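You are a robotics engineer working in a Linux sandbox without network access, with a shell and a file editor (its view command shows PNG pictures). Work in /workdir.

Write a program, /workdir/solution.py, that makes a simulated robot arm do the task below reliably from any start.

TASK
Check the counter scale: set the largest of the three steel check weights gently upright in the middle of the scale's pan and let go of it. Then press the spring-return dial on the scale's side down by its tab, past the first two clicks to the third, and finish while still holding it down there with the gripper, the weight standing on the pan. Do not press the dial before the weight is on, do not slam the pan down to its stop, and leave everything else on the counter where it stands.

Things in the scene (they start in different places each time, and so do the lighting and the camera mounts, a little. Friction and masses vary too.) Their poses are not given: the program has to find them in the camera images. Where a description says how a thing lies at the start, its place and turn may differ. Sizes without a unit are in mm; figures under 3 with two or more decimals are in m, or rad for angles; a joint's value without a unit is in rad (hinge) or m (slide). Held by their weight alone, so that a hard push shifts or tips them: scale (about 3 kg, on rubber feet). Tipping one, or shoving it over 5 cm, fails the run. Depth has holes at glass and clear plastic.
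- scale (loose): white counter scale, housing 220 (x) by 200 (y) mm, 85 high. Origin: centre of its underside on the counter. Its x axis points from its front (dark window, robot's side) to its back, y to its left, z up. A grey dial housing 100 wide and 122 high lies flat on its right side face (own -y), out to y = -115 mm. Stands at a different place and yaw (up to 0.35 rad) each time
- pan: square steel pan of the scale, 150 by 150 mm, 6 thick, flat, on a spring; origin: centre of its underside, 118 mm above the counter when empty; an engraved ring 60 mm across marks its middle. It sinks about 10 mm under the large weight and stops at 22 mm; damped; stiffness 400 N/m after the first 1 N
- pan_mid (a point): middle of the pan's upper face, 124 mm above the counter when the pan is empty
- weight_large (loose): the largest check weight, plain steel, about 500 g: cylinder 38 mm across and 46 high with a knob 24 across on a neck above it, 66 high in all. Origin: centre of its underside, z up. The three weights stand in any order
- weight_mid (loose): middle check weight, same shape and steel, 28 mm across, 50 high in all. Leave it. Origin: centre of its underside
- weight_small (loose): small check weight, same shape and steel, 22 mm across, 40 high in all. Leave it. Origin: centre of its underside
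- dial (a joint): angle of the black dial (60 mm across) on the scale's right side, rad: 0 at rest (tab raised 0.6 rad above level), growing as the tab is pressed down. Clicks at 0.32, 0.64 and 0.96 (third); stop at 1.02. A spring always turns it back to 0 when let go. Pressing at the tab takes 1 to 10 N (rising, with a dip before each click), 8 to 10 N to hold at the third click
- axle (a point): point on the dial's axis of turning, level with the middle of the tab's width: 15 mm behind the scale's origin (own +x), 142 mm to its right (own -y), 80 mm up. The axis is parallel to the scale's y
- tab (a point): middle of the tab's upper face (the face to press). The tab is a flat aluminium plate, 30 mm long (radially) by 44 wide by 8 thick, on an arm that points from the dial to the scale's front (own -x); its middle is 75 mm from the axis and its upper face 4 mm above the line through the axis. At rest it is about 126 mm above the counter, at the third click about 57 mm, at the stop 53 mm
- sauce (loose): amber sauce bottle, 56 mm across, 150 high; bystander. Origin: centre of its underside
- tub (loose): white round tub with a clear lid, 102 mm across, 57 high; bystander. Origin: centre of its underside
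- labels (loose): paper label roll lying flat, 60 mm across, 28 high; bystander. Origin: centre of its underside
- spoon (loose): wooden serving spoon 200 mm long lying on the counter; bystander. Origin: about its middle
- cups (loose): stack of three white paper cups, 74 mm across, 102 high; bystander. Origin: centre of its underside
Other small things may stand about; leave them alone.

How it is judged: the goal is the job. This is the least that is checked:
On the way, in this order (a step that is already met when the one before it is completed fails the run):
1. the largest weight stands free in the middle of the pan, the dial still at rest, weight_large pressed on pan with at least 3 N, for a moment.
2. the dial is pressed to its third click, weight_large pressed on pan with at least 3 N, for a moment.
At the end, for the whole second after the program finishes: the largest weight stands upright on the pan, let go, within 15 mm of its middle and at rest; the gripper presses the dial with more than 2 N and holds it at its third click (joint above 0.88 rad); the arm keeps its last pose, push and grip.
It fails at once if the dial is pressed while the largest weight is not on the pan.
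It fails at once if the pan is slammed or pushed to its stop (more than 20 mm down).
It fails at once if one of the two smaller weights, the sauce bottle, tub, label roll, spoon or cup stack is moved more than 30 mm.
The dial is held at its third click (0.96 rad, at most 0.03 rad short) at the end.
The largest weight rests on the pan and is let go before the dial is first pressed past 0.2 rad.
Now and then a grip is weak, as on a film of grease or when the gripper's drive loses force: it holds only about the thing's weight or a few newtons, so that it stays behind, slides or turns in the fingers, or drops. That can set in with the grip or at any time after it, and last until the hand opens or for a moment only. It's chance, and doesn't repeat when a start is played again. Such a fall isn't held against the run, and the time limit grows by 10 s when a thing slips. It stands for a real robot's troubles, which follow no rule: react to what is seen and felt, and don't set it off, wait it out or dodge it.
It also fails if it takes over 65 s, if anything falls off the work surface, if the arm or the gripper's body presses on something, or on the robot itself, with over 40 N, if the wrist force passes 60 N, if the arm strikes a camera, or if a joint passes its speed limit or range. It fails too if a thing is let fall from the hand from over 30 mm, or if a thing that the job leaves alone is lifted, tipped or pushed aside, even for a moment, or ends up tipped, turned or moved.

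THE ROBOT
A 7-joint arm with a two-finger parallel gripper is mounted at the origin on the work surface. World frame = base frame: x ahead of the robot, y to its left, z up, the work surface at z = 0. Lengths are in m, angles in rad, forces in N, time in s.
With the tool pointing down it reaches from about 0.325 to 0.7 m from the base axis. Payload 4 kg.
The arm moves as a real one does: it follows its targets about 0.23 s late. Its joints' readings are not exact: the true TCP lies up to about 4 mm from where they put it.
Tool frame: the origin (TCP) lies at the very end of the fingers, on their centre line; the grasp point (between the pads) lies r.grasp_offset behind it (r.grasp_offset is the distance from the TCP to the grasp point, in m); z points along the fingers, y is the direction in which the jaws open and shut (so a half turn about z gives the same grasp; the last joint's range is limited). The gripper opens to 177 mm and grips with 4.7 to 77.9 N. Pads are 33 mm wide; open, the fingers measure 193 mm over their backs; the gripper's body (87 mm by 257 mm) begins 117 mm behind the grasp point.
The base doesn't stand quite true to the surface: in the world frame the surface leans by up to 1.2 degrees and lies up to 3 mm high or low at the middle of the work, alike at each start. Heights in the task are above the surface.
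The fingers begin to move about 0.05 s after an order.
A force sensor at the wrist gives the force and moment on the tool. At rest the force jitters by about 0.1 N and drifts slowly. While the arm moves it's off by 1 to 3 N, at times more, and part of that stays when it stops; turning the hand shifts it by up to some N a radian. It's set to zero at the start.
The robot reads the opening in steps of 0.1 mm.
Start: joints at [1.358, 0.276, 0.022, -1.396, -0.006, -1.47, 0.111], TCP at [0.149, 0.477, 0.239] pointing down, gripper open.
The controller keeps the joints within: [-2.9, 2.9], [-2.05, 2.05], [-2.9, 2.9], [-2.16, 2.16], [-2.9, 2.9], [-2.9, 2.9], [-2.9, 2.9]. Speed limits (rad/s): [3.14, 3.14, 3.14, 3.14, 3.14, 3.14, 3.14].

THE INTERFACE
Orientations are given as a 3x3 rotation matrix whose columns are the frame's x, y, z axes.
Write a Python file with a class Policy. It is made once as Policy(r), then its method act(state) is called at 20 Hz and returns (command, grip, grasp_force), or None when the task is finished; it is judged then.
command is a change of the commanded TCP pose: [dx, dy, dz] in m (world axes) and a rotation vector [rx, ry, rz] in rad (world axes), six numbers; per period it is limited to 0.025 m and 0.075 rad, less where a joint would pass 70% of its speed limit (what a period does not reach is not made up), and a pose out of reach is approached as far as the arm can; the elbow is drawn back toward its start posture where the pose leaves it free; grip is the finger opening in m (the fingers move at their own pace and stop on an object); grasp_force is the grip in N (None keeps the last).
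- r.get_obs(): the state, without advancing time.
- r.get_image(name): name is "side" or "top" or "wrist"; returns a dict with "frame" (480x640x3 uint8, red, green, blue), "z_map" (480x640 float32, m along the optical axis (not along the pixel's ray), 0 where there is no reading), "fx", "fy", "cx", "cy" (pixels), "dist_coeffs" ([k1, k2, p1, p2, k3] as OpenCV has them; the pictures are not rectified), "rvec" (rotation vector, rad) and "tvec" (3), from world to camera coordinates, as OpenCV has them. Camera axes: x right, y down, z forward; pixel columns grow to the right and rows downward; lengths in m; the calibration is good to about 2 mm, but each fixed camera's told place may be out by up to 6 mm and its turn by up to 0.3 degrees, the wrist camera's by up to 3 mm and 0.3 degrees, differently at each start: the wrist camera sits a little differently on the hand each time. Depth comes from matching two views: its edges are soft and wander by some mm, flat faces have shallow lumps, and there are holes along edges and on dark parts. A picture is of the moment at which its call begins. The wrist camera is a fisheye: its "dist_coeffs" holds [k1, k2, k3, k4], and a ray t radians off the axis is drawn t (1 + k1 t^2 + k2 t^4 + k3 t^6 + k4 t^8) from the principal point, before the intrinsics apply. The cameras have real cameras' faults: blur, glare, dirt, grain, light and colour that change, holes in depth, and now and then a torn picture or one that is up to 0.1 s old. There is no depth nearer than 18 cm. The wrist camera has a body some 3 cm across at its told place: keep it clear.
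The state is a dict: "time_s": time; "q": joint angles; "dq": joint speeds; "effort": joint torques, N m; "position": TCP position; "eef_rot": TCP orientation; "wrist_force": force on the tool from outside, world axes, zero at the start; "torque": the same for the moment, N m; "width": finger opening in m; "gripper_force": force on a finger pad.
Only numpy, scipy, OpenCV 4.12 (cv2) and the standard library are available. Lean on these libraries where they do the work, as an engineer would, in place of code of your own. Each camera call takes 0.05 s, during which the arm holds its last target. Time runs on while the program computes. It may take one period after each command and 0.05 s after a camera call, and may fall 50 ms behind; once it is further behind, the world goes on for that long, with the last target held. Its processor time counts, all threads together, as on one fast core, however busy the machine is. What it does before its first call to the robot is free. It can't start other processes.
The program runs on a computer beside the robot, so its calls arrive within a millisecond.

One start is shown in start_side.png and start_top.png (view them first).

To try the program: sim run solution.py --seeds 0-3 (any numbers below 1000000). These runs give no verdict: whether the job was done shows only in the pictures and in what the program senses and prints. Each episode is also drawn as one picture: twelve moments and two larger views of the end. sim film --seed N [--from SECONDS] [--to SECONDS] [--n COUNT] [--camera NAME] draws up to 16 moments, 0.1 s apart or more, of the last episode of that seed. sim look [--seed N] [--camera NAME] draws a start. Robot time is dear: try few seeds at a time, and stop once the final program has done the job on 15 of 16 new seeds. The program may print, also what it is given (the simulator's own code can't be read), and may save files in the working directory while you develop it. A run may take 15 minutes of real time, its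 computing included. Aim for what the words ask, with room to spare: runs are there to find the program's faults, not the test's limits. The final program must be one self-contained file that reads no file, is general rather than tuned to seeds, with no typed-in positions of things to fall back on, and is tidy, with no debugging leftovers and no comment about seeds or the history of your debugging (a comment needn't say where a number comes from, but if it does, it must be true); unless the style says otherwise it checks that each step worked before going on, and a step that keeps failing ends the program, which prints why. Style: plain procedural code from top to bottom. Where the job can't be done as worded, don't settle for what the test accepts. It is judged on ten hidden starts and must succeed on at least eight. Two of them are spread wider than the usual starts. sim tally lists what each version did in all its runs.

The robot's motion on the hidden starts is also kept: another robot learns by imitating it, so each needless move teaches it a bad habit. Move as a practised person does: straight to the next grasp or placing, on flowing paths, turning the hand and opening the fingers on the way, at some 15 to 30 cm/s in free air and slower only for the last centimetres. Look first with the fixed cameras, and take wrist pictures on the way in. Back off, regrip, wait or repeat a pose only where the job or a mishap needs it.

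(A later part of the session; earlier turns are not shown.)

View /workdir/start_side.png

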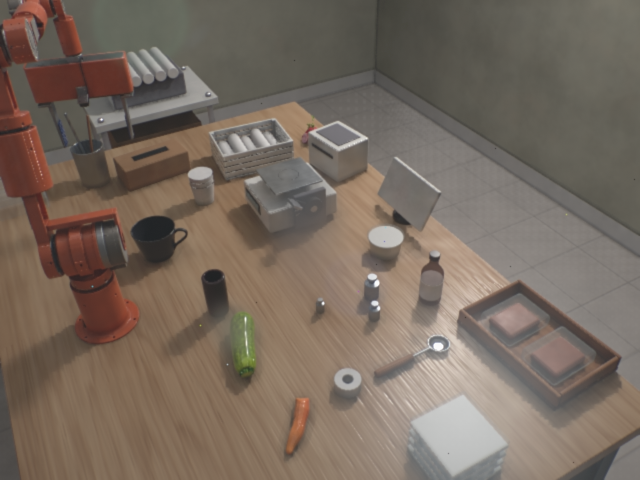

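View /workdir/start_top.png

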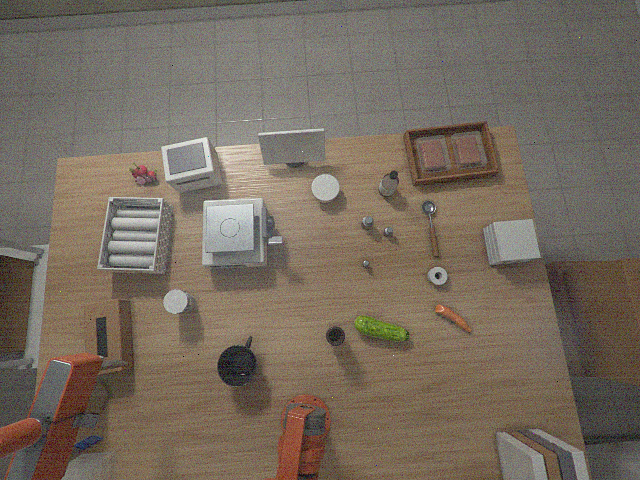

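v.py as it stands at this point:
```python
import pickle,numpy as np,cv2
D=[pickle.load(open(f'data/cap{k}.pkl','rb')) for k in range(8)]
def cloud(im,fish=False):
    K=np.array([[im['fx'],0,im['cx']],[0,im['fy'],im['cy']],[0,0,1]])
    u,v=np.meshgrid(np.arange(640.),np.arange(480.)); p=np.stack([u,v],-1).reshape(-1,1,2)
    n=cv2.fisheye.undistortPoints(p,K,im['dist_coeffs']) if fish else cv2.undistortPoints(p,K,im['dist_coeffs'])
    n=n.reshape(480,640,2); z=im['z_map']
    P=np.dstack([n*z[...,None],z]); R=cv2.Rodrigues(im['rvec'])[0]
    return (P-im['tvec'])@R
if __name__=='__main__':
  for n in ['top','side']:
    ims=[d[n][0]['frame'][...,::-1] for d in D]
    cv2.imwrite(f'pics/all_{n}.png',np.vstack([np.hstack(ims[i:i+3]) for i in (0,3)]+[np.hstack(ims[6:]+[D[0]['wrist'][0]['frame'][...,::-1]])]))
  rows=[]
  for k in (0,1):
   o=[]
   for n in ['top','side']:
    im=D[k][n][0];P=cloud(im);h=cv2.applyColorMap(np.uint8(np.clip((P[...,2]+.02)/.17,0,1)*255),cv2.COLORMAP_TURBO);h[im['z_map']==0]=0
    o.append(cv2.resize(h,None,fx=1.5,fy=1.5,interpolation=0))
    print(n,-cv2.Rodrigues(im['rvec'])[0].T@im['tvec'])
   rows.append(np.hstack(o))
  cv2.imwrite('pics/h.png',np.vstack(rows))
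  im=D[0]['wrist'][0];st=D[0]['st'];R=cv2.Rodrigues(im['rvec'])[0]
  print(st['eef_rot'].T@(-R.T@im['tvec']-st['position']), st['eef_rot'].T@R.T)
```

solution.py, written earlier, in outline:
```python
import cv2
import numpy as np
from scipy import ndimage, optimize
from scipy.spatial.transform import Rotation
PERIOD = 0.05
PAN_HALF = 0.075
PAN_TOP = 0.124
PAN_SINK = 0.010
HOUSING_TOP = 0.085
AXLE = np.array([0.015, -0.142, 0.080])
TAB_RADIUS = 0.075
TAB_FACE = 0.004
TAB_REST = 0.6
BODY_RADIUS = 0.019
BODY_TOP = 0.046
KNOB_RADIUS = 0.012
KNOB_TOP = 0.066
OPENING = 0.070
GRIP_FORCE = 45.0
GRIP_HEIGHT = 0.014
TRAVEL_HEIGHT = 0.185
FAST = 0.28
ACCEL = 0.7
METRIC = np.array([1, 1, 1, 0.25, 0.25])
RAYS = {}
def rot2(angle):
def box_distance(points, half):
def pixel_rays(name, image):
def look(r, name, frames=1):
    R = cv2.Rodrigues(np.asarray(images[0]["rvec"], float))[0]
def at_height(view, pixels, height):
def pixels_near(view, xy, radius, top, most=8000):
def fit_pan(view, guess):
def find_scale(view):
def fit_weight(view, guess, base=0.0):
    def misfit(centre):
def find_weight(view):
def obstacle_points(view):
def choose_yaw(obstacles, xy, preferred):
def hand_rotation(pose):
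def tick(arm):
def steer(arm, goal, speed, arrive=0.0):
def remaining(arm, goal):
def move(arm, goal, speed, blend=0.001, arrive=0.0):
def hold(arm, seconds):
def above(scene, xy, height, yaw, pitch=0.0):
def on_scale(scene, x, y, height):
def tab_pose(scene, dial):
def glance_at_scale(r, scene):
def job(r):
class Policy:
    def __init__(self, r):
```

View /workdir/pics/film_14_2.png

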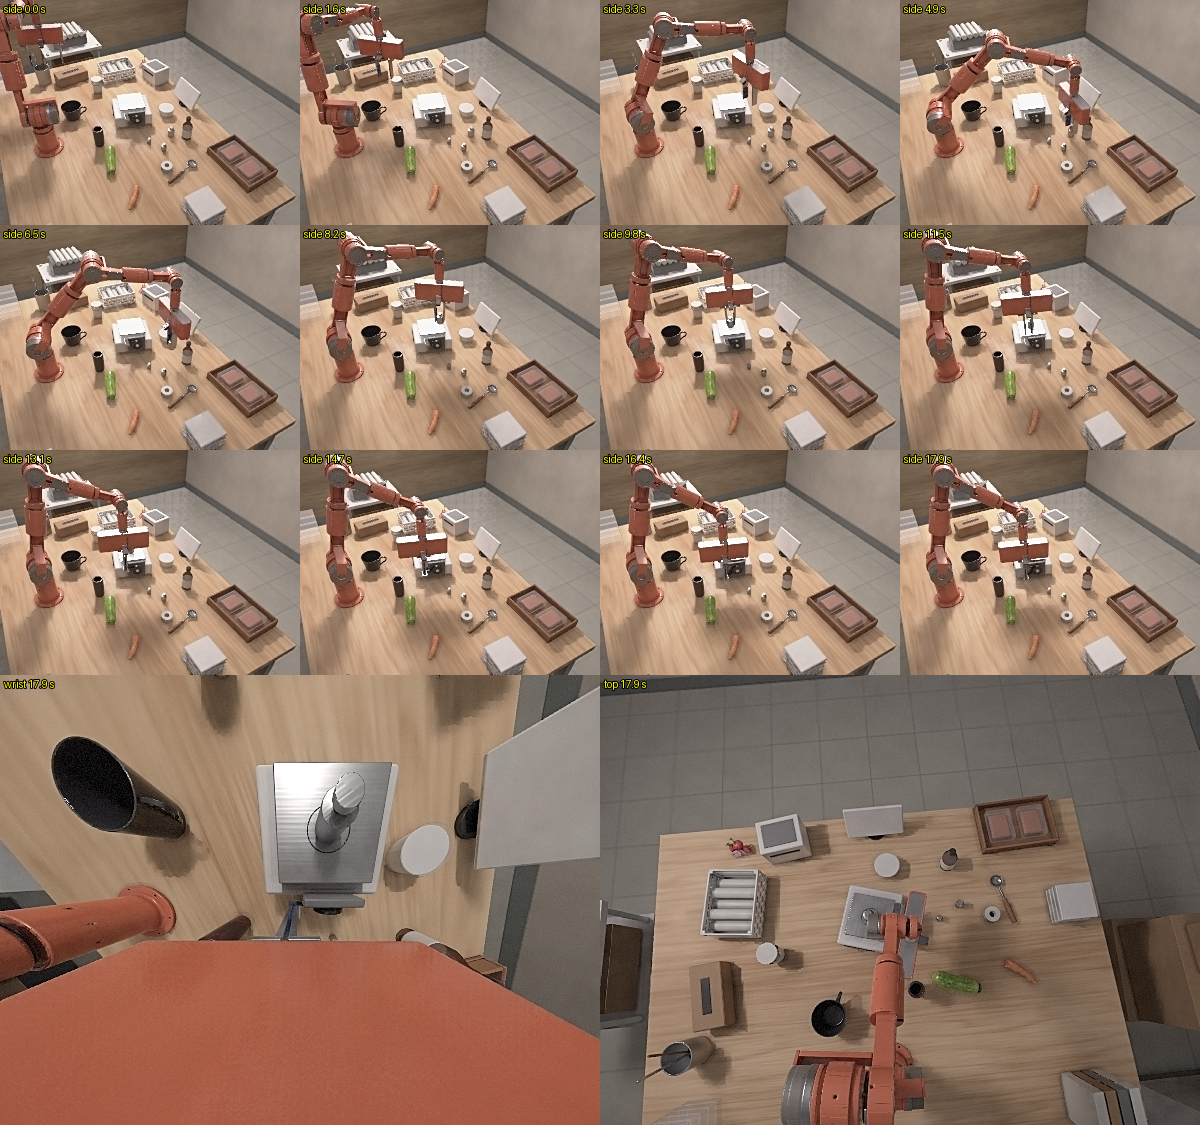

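```bash
cd /workdir; cat > t5.py <<'E'
import pickle,glob
from solution import *
np.set_printoptions(precision=4,suppress=True,linewidth=200)
S=[st for f in glob.glob('data/run*') for st,c in pickle.load(open(f,'rb'))['log']]
P=np.array([s['position'] for s in S]);Z=np.array([s['eef_rot'][:,2] for s in S]);Q=np.array([s['q'] for s in S])
f=lambda x:np.linalg.norm(P-x[0]*Z-[0,0,x[1]],axis=1)-np.sqrt(x[2]**2+x[3]**2+2*x[2]*x[3]*np.cos(Q[:,3]))
r=optimize.least_squares(f,[.37,.3,.42,.38]);print(r.x,r.fun.std(),Q.min(0),Q.max(0))
from v import D
for d in D[:3]:
    class R:
        def get_image(s,n): return d[n][0]
    v=look(R(),'top');m=(v['h']>.17)&(v['x']>.6)&(v['x']<1)
    print(np.percentile(np.c_[v['x'][m],v['y'][m],v['h'][m]],[1,50,99],axis=0).T.ravel())
d=pickle.load(open('data/run0.0740.pkl','rb'))
ims=[i for i in d['ims'] if i[0]=='wrist']
cv2.imwrite('pics/w.png',np.hstack([cv2.resize(i[2]['frame'][150:350,220:420,::-1],None,fx=3,fy=3,interpolation=cv2.INTER_CUBIC) for i in ims[2:5]]))
E
python3 t5.py
```

View /workdir/pics/w.png

```text
[0.4116 0.241  0.3926 0.4429] 0.006622302644659931 [-0.4287 -0.0473 -0.5216 -1.921  -0.0825 -1.5597 -2.3065] [ 1.3591  0.821   0.1982 -0.8837  0.1621 -0.9416  0.1118]
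Traceback (most recent call last):
  File "/workdir/t5.py", line 13, in <module>
    print(np.percentile(np.c_[v['x'][m],v['y'][m],v['h'][m]],[1,50,99],axis=0).T.ravel())
          ~~~~~~~~~~~~~^^^^^^^^^^^^^^^^^^^^^^^^^^^^^^^^^^^^^^^^^^^^^^^^^^^^^^^
IndexError: index -1 is out of bounds for axis 0 with size 0
```

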